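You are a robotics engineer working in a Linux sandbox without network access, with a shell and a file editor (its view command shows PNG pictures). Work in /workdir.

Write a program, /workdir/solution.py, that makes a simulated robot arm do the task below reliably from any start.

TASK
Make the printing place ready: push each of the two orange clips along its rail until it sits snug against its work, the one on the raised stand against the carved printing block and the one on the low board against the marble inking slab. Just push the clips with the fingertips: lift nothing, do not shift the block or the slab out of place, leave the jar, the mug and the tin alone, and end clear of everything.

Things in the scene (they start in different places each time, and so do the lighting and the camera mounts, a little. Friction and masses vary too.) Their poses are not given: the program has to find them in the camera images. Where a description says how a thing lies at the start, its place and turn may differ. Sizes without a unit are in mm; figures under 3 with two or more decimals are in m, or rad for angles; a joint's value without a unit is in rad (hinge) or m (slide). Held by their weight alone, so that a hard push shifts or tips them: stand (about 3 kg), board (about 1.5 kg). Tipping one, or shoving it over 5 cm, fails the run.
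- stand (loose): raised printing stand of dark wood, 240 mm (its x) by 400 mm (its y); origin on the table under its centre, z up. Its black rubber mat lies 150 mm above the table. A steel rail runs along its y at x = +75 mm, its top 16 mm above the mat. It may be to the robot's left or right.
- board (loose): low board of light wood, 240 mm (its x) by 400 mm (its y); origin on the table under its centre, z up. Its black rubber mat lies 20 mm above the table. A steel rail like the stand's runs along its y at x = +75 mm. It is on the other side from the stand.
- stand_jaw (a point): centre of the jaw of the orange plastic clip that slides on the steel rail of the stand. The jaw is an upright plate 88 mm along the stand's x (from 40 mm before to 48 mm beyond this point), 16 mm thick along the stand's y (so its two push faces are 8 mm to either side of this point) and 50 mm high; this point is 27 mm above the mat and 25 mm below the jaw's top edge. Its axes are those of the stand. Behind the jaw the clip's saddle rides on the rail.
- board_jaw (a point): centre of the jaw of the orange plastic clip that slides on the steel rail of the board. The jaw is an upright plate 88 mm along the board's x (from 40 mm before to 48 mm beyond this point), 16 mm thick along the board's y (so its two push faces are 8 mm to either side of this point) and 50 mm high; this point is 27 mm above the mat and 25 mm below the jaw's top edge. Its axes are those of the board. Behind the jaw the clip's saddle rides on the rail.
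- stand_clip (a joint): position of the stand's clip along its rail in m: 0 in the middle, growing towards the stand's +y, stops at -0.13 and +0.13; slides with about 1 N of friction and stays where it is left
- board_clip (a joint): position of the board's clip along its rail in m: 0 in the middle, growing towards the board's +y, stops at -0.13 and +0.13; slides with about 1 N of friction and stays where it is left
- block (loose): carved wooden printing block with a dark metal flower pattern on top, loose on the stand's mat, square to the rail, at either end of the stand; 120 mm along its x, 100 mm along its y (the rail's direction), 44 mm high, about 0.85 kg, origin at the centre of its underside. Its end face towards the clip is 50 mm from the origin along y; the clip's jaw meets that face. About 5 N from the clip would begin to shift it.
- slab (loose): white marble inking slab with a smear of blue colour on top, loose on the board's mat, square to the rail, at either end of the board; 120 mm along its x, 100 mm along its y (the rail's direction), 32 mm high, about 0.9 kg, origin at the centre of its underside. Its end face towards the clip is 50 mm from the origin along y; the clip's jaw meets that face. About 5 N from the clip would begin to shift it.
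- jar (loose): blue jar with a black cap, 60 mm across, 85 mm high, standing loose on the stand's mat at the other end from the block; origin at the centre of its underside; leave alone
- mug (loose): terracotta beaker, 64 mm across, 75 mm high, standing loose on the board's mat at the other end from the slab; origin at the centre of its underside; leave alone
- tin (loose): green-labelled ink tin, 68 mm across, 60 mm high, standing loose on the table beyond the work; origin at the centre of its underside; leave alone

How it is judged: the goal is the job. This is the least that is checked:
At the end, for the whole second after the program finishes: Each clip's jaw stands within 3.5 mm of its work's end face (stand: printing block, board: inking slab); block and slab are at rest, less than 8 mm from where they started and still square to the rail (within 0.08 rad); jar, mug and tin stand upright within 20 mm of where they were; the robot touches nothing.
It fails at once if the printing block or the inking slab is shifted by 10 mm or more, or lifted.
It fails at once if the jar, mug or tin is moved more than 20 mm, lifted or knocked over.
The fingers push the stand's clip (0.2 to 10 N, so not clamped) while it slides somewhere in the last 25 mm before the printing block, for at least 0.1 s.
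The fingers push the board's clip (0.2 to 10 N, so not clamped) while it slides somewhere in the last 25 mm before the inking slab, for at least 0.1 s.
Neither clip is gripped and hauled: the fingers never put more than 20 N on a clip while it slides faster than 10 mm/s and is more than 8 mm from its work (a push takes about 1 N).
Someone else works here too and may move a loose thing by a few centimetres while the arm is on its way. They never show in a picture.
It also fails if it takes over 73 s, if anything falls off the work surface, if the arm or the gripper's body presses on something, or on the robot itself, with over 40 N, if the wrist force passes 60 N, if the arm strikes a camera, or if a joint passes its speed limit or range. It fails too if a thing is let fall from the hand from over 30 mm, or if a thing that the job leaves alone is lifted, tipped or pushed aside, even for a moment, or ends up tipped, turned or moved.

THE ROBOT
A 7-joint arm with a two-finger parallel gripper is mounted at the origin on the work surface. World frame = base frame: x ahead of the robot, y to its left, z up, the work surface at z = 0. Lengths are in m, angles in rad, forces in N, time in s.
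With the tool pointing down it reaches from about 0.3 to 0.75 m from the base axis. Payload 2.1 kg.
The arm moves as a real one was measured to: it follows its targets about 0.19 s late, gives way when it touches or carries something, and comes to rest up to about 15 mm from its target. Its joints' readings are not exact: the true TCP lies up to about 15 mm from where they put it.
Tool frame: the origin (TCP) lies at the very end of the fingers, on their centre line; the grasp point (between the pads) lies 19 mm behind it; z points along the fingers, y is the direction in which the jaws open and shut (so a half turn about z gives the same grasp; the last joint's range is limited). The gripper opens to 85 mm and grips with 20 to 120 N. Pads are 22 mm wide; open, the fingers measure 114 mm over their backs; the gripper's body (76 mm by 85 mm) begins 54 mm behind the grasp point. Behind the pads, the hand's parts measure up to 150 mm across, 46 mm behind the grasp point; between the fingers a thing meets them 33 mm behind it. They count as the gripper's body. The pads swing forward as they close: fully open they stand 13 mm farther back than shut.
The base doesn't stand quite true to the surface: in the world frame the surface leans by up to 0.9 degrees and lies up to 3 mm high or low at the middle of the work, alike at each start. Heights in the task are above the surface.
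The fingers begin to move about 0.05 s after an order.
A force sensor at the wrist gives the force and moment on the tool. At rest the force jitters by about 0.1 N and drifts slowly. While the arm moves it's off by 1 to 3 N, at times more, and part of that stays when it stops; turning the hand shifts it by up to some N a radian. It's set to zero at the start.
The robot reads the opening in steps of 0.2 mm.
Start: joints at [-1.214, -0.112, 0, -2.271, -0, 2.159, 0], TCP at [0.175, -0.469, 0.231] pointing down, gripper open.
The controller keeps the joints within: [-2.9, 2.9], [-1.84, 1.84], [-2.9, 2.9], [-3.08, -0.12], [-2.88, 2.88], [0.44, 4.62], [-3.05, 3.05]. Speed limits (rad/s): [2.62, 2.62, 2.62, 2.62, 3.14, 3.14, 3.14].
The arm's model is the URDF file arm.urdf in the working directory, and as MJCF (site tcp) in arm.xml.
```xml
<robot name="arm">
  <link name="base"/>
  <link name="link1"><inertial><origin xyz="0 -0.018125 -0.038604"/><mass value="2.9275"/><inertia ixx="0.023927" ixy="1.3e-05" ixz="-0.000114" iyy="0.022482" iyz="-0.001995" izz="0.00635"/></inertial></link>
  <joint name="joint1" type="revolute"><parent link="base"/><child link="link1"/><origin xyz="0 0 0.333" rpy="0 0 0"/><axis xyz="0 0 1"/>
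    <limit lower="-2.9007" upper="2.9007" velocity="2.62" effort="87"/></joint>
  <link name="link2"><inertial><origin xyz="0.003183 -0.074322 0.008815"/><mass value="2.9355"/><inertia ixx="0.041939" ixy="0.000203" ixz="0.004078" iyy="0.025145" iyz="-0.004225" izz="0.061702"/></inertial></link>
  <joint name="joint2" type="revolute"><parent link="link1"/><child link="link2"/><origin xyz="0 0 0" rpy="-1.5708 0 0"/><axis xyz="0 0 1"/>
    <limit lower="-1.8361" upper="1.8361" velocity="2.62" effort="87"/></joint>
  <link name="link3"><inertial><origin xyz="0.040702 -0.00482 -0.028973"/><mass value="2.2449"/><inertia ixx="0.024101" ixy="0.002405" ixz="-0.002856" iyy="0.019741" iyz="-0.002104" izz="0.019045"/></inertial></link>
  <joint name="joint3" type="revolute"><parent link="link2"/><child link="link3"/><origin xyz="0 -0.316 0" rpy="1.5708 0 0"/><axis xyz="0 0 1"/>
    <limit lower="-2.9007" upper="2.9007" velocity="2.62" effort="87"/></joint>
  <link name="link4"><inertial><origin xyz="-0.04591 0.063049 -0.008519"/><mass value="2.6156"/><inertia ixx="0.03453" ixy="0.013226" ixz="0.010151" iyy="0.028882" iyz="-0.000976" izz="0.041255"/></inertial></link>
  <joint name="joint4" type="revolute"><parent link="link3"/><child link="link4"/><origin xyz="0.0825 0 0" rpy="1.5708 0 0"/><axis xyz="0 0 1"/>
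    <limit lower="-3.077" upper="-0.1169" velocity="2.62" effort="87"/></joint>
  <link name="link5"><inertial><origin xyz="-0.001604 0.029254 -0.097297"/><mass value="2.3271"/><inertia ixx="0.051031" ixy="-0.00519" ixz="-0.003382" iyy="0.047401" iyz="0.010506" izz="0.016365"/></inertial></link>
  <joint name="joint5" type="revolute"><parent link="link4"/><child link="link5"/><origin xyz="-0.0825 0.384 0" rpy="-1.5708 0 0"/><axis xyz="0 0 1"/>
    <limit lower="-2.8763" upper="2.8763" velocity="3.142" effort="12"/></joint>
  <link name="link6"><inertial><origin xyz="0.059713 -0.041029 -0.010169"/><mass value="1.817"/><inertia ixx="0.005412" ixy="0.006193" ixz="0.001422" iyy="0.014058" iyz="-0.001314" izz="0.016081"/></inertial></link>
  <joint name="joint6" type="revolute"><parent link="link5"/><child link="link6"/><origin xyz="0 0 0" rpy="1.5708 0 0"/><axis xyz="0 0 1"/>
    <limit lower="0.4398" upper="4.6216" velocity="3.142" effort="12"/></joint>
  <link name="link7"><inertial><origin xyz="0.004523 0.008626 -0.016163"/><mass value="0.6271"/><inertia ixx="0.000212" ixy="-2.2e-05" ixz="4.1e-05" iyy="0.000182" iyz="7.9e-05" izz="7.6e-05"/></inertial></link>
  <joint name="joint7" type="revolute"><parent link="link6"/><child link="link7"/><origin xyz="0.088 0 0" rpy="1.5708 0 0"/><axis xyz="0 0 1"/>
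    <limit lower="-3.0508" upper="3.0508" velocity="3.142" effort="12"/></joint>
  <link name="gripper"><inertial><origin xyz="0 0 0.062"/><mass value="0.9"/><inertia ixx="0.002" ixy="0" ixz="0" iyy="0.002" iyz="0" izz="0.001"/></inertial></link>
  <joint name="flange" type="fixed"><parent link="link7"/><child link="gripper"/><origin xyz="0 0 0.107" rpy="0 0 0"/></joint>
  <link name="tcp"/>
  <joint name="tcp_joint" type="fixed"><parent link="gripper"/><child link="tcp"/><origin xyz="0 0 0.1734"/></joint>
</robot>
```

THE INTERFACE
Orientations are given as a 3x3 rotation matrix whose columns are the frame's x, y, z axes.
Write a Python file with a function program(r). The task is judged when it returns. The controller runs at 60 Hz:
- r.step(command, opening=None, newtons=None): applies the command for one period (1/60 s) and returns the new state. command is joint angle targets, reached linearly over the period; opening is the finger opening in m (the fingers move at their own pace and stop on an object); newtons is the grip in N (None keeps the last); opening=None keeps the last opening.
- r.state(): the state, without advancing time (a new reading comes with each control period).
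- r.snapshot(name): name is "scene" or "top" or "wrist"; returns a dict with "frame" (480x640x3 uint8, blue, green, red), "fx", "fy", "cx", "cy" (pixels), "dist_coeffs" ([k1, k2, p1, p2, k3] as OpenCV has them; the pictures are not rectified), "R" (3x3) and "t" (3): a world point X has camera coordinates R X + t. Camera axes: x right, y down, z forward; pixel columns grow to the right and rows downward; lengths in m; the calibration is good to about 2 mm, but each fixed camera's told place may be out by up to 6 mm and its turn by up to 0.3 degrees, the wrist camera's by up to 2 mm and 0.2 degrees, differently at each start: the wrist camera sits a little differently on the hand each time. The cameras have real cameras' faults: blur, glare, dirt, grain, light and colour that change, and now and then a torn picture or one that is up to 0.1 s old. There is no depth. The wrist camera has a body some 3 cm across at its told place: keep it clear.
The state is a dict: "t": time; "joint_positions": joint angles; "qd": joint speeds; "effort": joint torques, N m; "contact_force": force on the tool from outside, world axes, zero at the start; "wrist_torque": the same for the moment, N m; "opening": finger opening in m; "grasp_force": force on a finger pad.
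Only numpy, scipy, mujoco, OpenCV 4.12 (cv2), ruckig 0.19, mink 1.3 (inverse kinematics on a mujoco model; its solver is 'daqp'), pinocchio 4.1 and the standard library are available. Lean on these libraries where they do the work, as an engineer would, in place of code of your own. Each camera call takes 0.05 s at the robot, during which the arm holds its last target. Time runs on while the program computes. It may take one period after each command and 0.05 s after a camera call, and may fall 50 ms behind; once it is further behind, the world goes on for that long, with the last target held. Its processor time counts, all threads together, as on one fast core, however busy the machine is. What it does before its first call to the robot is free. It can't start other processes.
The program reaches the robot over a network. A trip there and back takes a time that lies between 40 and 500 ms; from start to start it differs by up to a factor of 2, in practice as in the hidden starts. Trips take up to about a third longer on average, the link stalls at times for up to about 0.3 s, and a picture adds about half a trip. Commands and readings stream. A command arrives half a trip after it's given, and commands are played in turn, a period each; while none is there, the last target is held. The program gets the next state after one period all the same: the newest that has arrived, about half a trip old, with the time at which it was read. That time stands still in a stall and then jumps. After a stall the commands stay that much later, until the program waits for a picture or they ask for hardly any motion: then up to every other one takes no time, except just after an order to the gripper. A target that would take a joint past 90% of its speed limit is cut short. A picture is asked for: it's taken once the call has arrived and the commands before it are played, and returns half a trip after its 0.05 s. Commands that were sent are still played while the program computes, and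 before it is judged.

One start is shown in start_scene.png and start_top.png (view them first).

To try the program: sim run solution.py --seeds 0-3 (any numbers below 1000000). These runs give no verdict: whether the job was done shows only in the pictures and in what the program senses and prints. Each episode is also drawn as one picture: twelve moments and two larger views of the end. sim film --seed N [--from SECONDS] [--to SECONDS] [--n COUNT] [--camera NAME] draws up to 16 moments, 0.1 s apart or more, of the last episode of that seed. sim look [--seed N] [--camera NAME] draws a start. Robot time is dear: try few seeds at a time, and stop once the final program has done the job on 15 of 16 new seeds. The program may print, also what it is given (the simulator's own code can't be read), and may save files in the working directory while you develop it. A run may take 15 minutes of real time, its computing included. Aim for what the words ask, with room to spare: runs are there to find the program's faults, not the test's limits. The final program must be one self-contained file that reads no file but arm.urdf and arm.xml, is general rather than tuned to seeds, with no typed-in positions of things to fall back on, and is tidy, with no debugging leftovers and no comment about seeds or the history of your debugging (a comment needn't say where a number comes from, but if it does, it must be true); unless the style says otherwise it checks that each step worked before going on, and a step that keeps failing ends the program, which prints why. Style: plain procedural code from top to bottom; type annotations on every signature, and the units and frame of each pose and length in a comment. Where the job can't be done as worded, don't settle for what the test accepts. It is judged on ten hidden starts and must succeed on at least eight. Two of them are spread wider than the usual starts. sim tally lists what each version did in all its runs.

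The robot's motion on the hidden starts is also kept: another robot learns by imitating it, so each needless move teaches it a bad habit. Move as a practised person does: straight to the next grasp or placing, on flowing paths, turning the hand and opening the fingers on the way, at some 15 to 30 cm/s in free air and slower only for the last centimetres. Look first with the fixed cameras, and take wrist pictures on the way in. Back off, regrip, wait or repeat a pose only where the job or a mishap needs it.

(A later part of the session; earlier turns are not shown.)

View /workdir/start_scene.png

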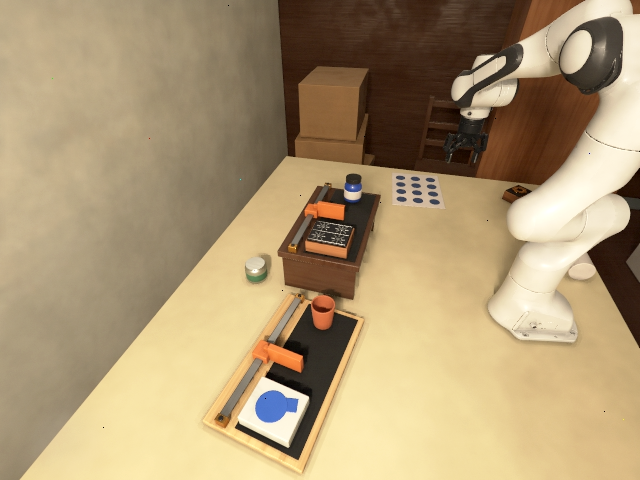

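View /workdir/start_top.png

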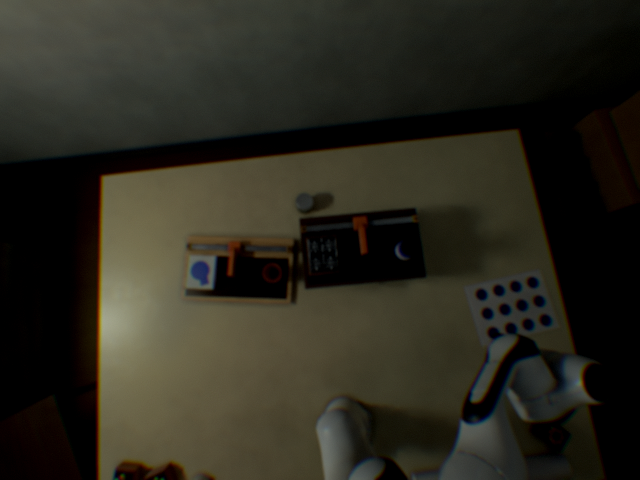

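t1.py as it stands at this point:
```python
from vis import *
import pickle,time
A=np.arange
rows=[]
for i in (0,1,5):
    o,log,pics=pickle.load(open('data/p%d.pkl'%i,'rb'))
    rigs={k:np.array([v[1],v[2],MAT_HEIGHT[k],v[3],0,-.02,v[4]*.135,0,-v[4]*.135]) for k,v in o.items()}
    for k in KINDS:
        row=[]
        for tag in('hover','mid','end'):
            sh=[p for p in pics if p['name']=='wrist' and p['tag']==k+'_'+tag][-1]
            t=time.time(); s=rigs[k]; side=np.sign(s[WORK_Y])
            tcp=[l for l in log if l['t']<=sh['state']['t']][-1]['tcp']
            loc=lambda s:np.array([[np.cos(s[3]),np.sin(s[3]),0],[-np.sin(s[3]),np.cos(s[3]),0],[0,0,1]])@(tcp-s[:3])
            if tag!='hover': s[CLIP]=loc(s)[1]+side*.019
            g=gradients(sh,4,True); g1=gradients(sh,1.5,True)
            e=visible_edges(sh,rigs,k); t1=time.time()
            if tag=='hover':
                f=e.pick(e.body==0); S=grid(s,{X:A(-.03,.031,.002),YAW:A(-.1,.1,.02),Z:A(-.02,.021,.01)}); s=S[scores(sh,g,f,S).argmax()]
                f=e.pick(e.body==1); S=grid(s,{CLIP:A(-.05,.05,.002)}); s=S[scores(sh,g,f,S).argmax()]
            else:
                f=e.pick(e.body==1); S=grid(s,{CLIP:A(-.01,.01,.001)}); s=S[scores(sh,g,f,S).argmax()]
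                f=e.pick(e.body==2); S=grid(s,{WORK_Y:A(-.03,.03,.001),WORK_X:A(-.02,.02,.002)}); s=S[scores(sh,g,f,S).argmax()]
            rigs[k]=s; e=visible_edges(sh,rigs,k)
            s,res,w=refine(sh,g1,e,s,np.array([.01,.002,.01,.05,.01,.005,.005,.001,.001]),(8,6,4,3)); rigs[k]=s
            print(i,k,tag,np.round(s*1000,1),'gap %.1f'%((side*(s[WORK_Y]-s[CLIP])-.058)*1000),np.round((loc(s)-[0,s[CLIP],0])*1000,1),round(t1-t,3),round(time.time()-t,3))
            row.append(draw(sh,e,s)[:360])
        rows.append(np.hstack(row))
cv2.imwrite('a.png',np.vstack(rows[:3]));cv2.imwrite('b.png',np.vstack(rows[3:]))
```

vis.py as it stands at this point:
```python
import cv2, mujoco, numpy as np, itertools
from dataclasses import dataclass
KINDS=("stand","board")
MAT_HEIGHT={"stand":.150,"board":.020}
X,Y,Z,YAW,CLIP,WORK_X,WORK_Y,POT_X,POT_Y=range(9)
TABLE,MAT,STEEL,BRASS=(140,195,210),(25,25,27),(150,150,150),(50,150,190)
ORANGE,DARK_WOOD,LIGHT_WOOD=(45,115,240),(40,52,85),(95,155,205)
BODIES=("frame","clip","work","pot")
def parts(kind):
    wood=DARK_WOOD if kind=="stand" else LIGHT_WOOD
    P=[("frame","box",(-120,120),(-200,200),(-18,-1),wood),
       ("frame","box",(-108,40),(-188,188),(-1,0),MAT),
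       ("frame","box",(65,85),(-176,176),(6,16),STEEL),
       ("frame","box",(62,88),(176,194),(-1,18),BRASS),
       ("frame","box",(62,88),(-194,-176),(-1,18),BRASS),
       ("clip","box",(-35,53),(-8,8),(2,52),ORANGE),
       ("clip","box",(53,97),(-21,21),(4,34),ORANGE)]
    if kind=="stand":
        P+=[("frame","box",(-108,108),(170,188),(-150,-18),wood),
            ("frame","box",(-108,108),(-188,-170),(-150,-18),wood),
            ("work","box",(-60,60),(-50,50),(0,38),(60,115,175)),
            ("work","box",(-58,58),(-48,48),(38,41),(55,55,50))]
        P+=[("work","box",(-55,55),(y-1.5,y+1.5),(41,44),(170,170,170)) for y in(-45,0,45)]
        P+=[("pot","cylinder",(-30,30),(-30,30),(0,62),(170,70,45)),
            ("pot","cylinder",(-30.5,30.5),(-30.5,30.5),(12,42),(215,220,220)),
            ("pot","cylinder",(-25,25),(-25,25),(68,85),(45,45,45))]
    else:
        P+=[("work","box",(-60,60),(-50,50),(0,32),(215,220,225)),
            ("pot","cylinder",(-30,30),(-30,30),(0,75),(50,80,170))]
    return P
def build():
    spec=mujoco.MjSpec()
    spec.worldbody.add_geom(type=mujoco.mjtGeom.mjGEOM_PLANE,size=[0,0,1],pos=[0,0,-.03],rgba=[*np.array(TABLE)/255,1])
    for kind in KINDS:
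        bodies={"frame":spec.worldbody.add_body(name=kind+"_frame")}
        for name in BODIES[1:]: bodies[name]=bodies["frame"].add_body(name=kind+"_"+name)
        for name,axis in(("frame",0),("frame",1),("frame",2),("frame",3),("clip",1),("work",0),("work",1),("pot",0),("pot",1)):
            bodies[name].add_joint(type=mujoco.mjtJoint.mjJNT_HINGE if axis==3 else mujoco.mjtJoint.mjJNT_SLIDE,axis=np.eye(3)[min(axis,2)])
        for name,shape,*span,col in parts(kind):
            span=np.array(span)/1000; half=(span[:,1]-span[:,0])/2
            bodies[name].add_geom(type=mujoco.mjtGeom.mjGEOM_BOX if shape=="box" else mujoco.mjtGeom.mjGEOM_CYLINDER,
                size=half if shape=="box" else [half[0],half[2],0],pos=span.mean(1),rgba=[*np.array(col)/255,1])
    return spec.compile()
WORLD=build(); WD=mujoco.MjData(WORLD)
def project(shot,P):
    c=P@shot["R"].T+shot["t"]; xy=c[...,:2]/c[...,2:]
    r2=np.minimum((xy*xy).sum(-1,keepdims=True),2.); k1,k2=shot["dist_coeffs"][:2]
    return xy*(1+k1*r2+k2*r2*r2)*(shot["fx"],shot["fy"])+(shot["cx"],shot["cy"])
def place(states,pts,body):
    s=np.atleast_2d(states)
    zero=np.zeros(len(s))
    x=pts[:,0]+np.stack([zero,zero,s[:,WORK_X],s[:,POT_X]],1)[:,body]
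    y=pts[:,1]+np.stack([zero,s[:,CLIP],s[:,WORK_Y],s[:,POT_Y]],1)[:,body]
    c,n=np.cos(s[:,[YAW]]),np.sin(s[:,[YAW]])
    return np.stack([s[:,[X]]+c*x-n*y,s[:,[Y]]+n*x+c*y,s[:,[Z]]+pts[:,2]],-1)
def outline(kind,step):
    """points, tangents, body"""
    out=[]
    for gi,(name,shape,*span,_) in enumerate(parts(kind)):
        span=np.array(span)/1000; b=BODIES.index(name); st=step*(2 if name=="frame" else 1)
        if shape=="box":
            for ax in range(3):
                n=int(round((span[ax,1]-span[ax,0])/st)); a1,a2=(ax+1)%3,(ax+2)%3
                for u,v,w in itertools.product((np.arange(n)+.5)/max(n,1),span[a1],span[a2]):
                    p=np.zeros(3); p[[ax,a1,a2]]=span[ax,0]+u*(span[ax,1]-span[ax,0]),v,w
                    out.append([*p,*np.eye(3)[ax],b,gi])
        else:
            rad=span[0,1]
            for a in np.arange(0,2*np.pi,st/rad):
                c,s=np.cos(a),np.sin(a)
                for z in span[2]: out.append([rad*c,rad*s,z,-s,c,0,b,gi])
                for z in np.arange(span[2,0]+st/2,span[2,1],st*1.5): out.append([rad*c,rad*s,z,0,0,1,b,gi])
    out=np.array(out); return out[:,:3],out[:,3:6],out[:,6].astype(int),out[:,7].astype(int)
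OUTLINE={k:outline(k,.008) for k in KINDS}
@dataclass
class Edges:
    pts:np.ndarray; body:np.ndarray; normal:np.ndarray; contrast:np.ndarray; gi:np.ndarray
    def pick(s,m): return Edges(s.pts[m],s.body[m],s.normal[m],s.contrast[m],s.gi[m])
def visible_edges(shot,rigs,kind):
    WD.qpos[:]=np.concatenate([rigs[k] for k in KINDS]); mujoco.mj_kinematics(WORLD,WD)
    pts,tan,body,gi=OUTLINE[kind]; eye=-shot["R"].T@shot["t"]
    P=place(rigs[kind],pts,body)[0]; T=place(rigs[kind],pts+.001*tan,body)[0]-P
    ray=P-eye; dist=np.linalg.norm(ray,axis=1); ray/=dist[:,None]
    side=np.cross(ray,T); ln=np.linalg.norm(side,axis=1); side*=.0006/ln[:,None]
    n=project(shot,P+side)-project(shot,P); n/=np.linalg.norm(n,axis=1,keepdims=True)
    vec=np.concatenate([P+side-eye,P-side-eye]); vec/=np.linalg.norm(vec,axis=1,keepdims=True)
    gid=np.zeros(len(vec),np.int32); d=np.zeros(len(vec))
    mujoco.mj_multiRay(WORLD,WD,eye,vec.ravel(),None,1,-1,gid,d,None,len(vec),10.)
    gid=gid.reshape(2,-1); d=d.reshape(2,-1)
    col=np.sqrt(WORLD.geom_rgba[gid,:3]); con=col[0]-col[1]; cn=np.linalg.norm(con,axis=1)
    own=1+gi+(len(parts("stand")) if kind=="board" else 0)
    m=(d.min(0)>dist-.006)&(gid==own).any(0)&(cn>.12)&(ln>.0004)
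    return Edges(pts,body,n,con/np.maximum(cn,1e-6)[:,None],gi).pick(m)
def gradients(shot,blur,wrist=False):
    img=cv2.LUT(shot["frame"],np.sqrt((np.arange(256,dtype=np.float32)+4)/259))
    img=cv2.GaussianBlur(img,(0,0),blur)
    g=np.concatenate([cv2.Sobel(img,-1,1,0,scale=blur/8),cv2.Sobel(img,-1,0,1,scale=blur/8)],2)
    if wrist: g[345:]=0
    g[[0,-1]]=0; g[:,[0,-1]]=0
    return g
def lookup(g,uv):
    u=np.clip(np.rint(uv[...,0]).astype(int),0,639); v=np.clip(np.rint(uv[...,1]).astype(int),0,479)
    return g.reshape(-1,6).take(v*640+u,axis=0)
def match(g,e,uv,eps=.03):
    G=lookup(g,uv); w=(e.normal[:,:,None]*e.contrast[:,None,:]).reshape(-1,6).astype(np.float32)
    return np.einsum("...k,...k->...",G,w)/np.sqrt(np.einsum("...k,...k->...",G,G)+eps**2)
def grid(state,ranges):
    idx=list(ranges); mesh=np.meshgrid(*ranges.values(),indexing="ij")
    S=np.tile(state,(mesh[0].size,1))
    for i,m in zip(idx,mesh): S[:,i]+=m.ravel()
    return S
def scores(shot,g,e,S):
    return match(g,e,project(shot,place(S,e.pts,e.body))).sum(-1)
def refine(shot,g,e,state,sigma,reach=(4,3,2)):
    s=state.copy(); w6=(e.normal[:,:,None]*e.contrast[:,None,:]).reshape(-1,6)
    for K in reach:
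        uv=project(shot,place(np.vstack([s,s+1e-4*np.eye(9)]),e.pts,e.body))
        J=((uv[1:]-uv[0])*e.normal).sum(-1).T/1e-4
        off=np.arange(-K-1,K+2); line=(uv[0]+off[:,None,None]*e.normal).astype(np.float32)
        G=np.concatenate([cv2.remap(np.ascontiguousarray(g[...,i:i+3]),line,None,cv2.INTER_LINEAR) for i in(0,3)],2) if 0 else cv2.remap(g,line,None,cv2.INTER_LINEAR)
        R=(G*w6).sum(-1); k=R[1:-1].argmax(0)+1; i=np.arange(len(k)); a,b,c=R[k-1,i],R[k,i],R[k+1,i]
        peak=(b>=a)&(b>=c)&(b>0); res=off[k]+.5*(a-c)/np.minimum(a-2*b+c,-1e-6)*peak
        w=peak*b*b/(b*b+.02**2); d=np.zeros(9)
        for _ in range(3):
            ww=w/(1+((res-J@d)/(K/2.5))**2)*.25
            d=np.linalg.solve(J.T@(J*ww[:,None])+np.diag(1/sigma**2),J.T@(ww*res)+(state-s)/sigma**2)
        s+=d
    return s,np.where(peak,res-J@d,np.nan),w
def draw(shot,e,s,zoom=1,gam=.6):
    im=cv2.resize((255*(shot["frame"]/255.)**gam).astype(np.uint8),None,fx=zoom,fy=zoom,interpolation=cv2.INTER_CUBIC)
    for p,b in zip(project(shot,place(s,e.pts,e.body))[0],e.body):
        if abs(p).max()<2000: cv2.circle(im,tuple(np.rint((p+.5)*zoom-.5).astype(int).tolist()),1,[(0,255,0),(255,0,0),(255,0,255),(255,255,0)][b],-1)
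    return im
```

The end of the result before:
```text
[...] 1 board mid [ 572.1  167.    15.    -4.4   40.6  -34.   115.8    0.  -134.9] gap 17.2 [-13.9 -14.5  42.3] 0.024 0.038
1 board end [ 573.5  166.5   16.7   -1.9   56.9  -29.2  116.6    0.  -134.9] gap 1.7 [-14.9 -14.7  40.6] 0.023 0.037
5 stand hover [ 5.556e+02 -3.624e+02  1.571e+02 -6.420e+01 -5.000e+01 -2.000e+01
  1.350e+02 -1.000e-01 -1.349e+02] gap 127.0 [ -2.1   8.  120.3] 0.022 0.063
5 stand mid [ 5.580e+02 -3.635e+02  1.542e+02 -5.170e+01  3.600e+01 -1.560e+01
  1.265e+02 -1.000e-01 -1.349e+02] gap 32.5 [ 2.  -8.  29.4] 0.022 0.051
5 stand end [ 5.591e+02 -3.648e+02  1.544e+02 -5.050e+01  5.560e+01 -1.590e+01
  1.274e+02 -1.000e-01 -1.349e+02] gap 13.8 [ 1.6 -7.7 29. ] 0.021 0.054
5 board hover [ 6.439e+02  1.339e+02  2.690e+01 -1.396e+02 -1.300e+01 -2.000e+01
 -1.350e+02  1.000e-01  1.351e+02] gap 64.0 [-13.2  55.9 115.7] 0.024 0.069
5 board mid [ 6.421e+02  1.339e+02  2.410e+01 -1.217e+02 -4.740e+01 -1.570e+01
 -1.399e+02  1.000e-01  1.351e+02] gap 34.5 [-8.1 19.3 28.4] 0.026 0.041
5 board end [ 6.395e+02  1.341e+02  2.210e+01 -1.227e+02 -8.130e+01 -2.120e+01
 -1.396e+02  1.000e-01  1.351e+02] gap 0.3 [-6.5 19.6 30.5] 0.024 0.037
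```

```bash
cd /workdir; sed -i 's/^    return P$/    return sorted(P,key=lambda p:BODIES.index(p[0]))/' vis.py; sed -i 's/^A=np.arange/A=np.arange; np.set_printoptions(suppress=True,linewidth=200)/' t1.py; python t1.py
```

View /workdir/a.png

```text
0 stand hover [ 538.3  243.5  152.  -144.9   -6.7  -20.   135.     0.3 -135.3] gap 83.7 [ -5.2 -38.9 124.9] 0.03 0.09
0 stand mid [ 539.5  243.8  154.4 -140.7   43.9  -18.6  137.7    0.3 -135.3] gap 35.8 [ -4.4 -17.5  30.7] 0.022 0.05
0 stand end [ 539.   243.6  151.1 -141.6   76.5  -18.4  136.8    0.3 -135.3] gap 2.3 [ -3.4 -16.3  34.2] 0.022 0.052
0 board hover [ 556.1 -192.2   27.9   88.6    7.7  -20.  -135.    -0.   134.8] gap 84.7 [ -4.9  39.2 114. ] 0.02 0.056
0 board mid [ 555.6 -192.1   31.9  104.4  -43.9   -8.8 -143.5   -0.   134.8] gap 41.6 [-4.7 19.  25.2] 0.02 0.034
0 board end [ 550.7 -192.4   31.3  116.3  -86.6  -10.1 -144.9   -0.   134.8] gap 0.3 [-2.3 18.  26.3] 0.021 0.031
1 stand hover [ 534.5 -320.   160.8  159.1  -11.4  -20.  -135.     0.   134.9] gap 65.6 [ -3.7  60.8 116.5] 0.023 0.063
1 stand mid [ 533.4 -320.7  160.1  180.1  -40.5   -2.7 -145.1    0.   134.9] gap 46.6 [-2.1 17.7 25.5] 0.022 0.051
1 stand end [ 532.4 -321.3  159.8  180.5  -83.2   -0.2 -143.2    0.   134.9] gap 2.0 [-2.7 17.  26.5] 0.021 0.047
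1 board hover [ 570.2  167.7   10.1   -5.7   -0.7  -20.   135.     0.  -134.9] gap 77.7 [-11.2 -45.1 131.9] 0.02 0.061
1 board mid [ 572.1  167.    15.    -4.4   40.6  -34.   115.8    0.  -134.9] gap 17.2 [-13.9 -14.5  42.3] 0.022 0.038
1 board end [ 573.5  166.5   16.7   -1.9   56.9  -29.2  116.6    0.  -134.9] gap 1.7 [-14.9 -14.7  40.6] 0.024 0.036
5 stand hover [ 555.9 -362.1  158.   -63.3    6.6  -20.   135.    -0.1 -134.9] gap 70.4 [ -2.4 -48.9 119.4] 0.023 0.069
5 stand mid [ 558.  -363.2  154.1  -51.4   46.8  -15.6  126.2   -0.1 -134.9] gap 21.4 [  2.  -19.2  29.4] 0.026 0.063
5 stand end [ 559.3 -364.4  154.6  -49.2   66.9  -15.9  127.    -0.1 -134.9] gap 2.1 [  1.5 -19.5  28.8] 0.021 0.053
5 board hover [ 643.9  133.9   26.9 -139.6  -13.   -20.  -135.     0.1  135.1] gap 64.0 [-13.2  55.9 115.7] 0.025 0.072
5 board mid [ 642.1  133.9   24.1 -121.7  -47.4  -15.7 -139.9    0.1  135.1] gap 34.5 [-8.1 19.3 28.4] 0.025 0.037
5 board end [ 639.5  134.1   22.1 -122.7  -81.3  -21.2 -139.6    0.1  135.1] gap 0.3 [-6.5 19.6 30.5] 0.023 0.036
```

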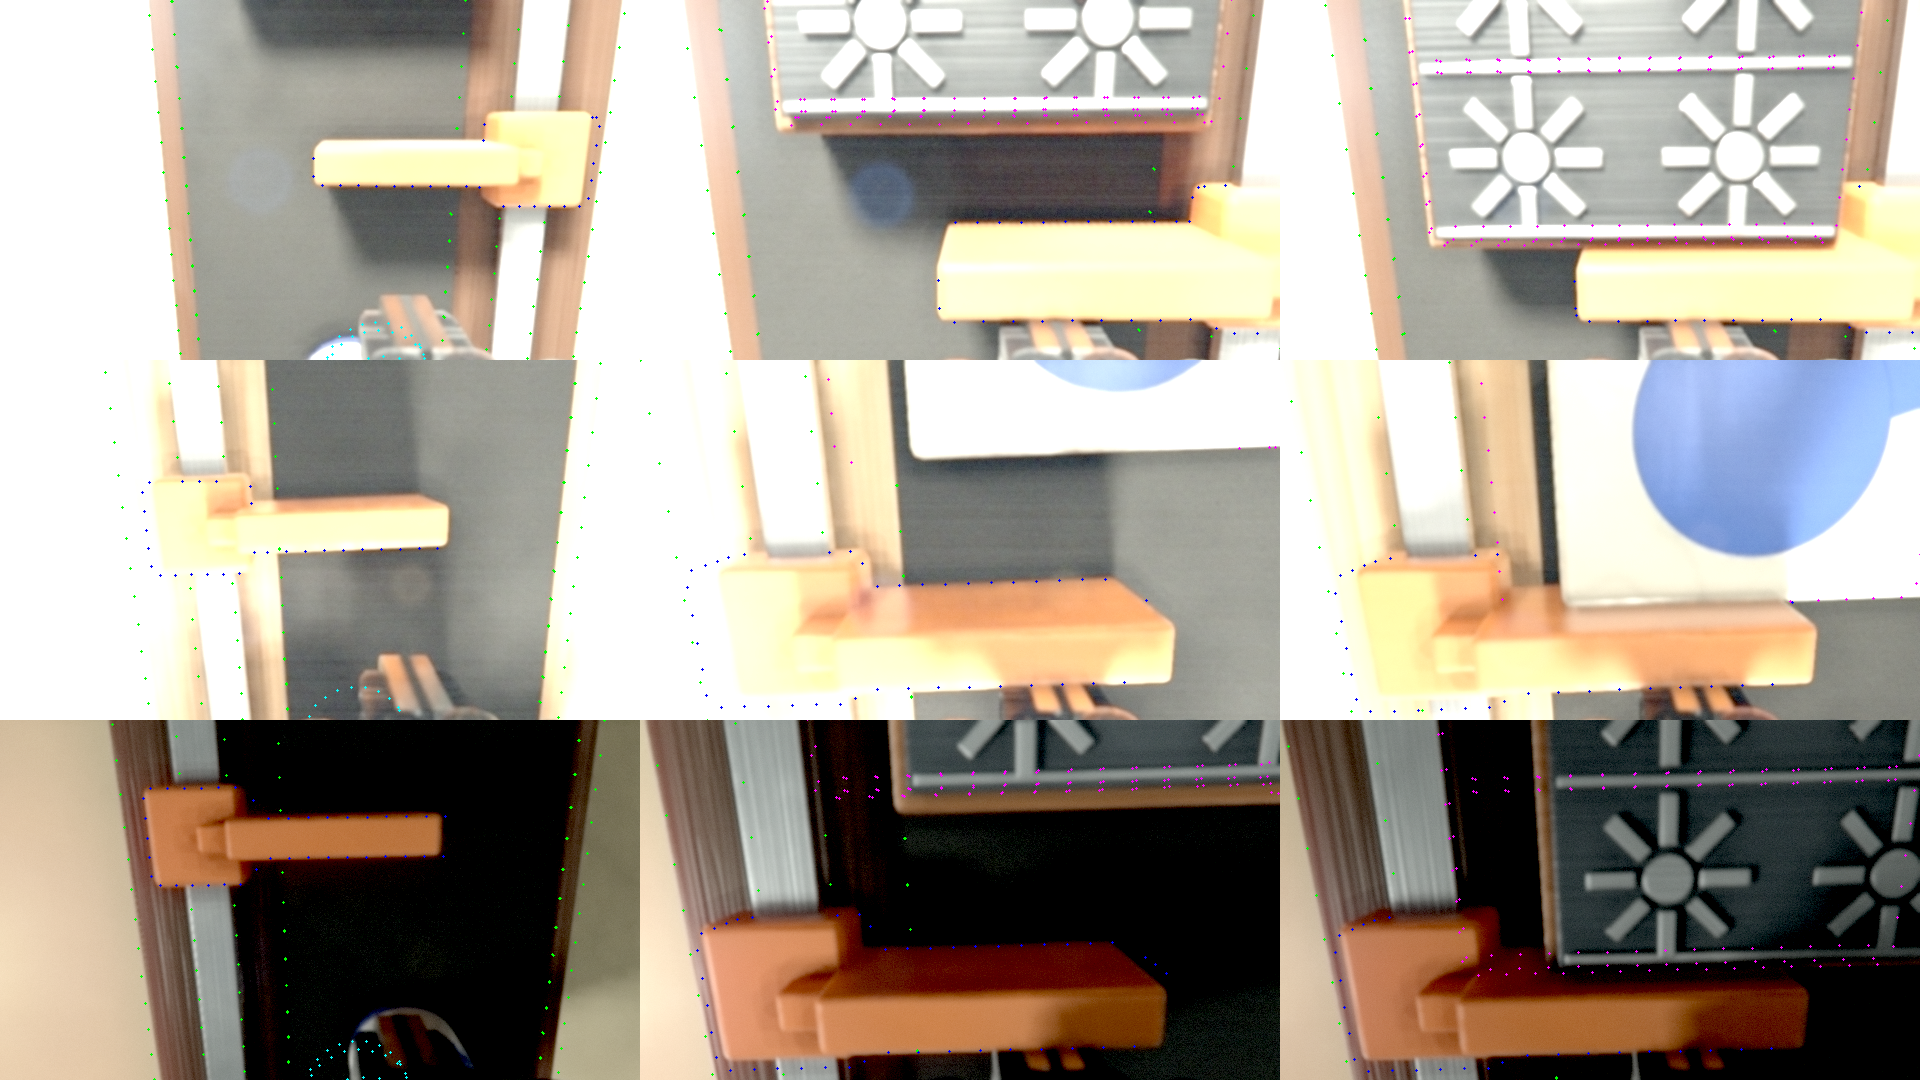

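```bash
cd /workdir; python - <<'E'
s=open('vis.py').read()
a=s.index('def build():'); b=s.index('def project(')
s=s[:a]+s[b:]
a=s.index('def visible_edges'); b=s.index('def gradients')
s=s[:a]+'''def cast(eye,rays,rigs):
    """distance to every part"""
    out=[]
    for kind in KINDS:
        s=rigs[kind]; span,body,rnd=SOLIDS[kind]
        c,n=np.cos(s[YAW]),np.sin(s[YAW]); R=np.array([[c,-n,0],[n,c,0],[0,0,1]])
        shift=np.array([[0,0,0],[0,s[CLIP],0],[s[WORK_X],s[WORK_Y],0],[s[POT_X],s[POT_Y],0]])[body]
        o=(eye-s[:3])@R-shift; d=(rays@R).T+1e-12
        t=(span-o[:,:,None]).transpose(2,1,0)[...,None].astype(np.float32)/d[:,None].astype(np.float32)
        near,far=np.minimum(*t),np.maximum(*t)
        a=(d[:2]**2).sum(0); b=o[rnd,:2]@d[:2]/a
        q=b*b-((o[rnd,:2]**2).sum(1)-span[rnd,0,1]**2)[:,None]/a
        half=np.sign(q)*np.sqrt(abs(q))
        near[0,rnd],far[0,rnd]=-b-half,-b+half
        near,far=near.max(0),far.min(0)
        out.append(np.where((near<far)&(near>0),near,np.inf))
    return np.vstack([*out,np.full((1,len(rays)),9.)])
def setup():
    global SOLIDS,COLOURS,OUTLINE
    SOLIDS={k:(np.array([p[2:5] for p in parts(k)])/1000,np.array([BODIES.index(p[0]) for p in parts(k)]),np.array([p[1]!="box" for p in parts(k)])) for k in KINDS}
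    COLOURS=np.sqrt(np.array([p[5] for k in KINDS for p in parts(k)]+[TABLE])/255)
    OUTLINE={k:outline(k,.008) for k in KINDS}
setup()
def visible_edges(shot,rigs,kind):
    pts,tan,body,gi=OUTLINE[kind]; eye=-shot["R"].T@shot["t"]
    P=place(rigs[kind],pts,body)[0]; T=place(rigs[kind],pts+.001*tan,body)[0]-P
    ray=P-eye; dist=np.linalg.norm(ray,axis=1); ray/=dist[:,None]
    side=np.cross(ray,T); ln=np.linalg.norm(side,axis=1); side*=.0006/ln[:,None]
    n=project(shot,P+side)-project(shot,P); n/=np.linalg.norm(n,axis=1,keepdims=True)
    vec=np.concatenate([P+side-eye,P-side-eye]); vec/=np.linalg.norm(vec,axis=1,keepdims=True)
    D=cast(eye,vec,rigs); gid=D.argmin(0).reshape(2,-1); d=D.min(0).reshape(2,-1)
    col=COLOURS[gid]; con=col[0]-col[1]; cn=np.linalg.norm(con,axis=1)
    own=gi+(len(parts("stand")) if kind=="board" else 0)
    m=(d.min(0)>dist-.003)&(gid==own).any(0)&(cn>.12)&(ln>.0004)
    return Edges(pts,body,n,con/np.maximum(cn,1e-6)[:,None],gi).pick(m)
'''+s[b:]
s=s.replace('(-108,40),(-188,188)','(-110,44),(-188,188)').replace('(65,85),(-176','(64,86),(-176').replace('(-35,53),(-8','(-37,51),(-8').replace('(53,97),(-21,21),(4,34)','(55,95),(-21,21),(4,32)')
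open('vis.py','w').write(s)
E
sed -i 's/WORK_X:A(-.02,.02,.002)/WORK_X:A(-.025,.02,.002)/' t1.py; python t1.py
```

View /workdir/a.png

View /workdir/b.png

```text
0 stand hover [ 539.2  244.9  148.9 -142.5   -8.7  -20.   135.    -0.4 -134.9] gap 85.7 [ -6.1 -38.4 128.1] 0.048 0.124
0 stand mid [ 539.9  244.5  151.2 -138.6   42.2  -19.9  136.9   -0.4 -134.9] gap 36.7 [ -4.7 -16.6  33.9] 0.036 0.081
0 stand end [ 540.4  244.9  150.9 -142.6   75.   -19.8  135.2   -0.4 -134.9] gap 2.2 [ -4.7 -16.3  34.3] 0.031 0.078
0 board hover [ 555.1 -194.7   20.4  105.3   11.4  -20.  -135.     0.   134.9] gap 88.4 [ -2.8  37.9 121.6] 0.029 0.079
0 board mid [ 553.7 -194.9   22.4  104.2  -39.3  -25.5 -141.3    0.   134.9] gap 44.0 [-2.5 17.  34.7] 0.029 0.048
0 board end [ 551.9 -195.5   24.3  103.3  -80.2  -25.7 -140.7    0.   134.9] gap 2.5 [-2.2 14.8 33.2] 0.031 0.05
1 stand hover [ 535.8 -319.   158.6  171.8  -12.3  -20.  -135.     0.   135.1] gap 64.7 [ -4.5  61.  118.6] 0.039 0.105
1 stand mid [ 535.5 -319.3  158.1  176.5  -41.2  -14.2 -146.2    0.   135.1] gap 47.0 [-4.2 17.4 27.5] 0.032 0.073
1 stand end [ 533.6 -319.2  158.   181.8  -84.3  -25.  -145.2    0.   135.1] gap 3.0 [-4.3 16.3 28.2] 0.033 0.074
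1 board hover [ 564.2  169.6   16.6    5.8   -1.5  -20.   135.    -0.  -134.7] gap 78.5 [ -5.7 -46.3 125.4] 0.029 0.081
1 board mid [ 563.4  168.9   16.6   -3.5   39.3  -19.8  114.3   -0.  -134.7] gap 17.0 [ -5.2 -15.1  40.8] 0.03 0.048
1 board end [ 563.2  168.4   15.4   -2.8   54.7  -18.5  114.4   -0.  -134.7] gap 1.7 [ -4.6 -14.3  41.9] 0.028 0.048
5 stand hover [ 556.5 -362.2  155.6  -55.9    6.3  -20.   135.    -0.2 -134.9] gap 70.7 [ -3.4 -48.5 121.8] 0.034 0.092
5 stand mid [ 559.2 -362.   154.2  -51.2   45.3  -16.7  125.    -0.2 -134.9] gap 21.8 [  0.9 -18.9  29.4] 0.035 0.078
5 stand end [ 560.7 -361.9  154.4  -51.6   64.   -17.5  124.3   -0.2 -134.9] gap 2.3 [  0.1 -19.1  29. ] 0.032 0.075
5 board hover [ 640.7  133.    26.4 -123.7  -11.6  -20.  -135.    -0.   135. ] gap 65.4 [ -9.3  56.  116.2] 0.03 0.078
5 board mid [ 641.7  133.3   25.6 -125.3  -47.2  -22.8 -139.4   -0.   135. ] gap 34.2 [-7.6 19.7 26.9] 0.031 0.05
5 board end [ 642.1  133.3   25.2 -140.7  -81.6  -22.  -141.    -0.   135. ] gap 1.3 [-8.1 20.3 27.4] 0.028 0.046
```

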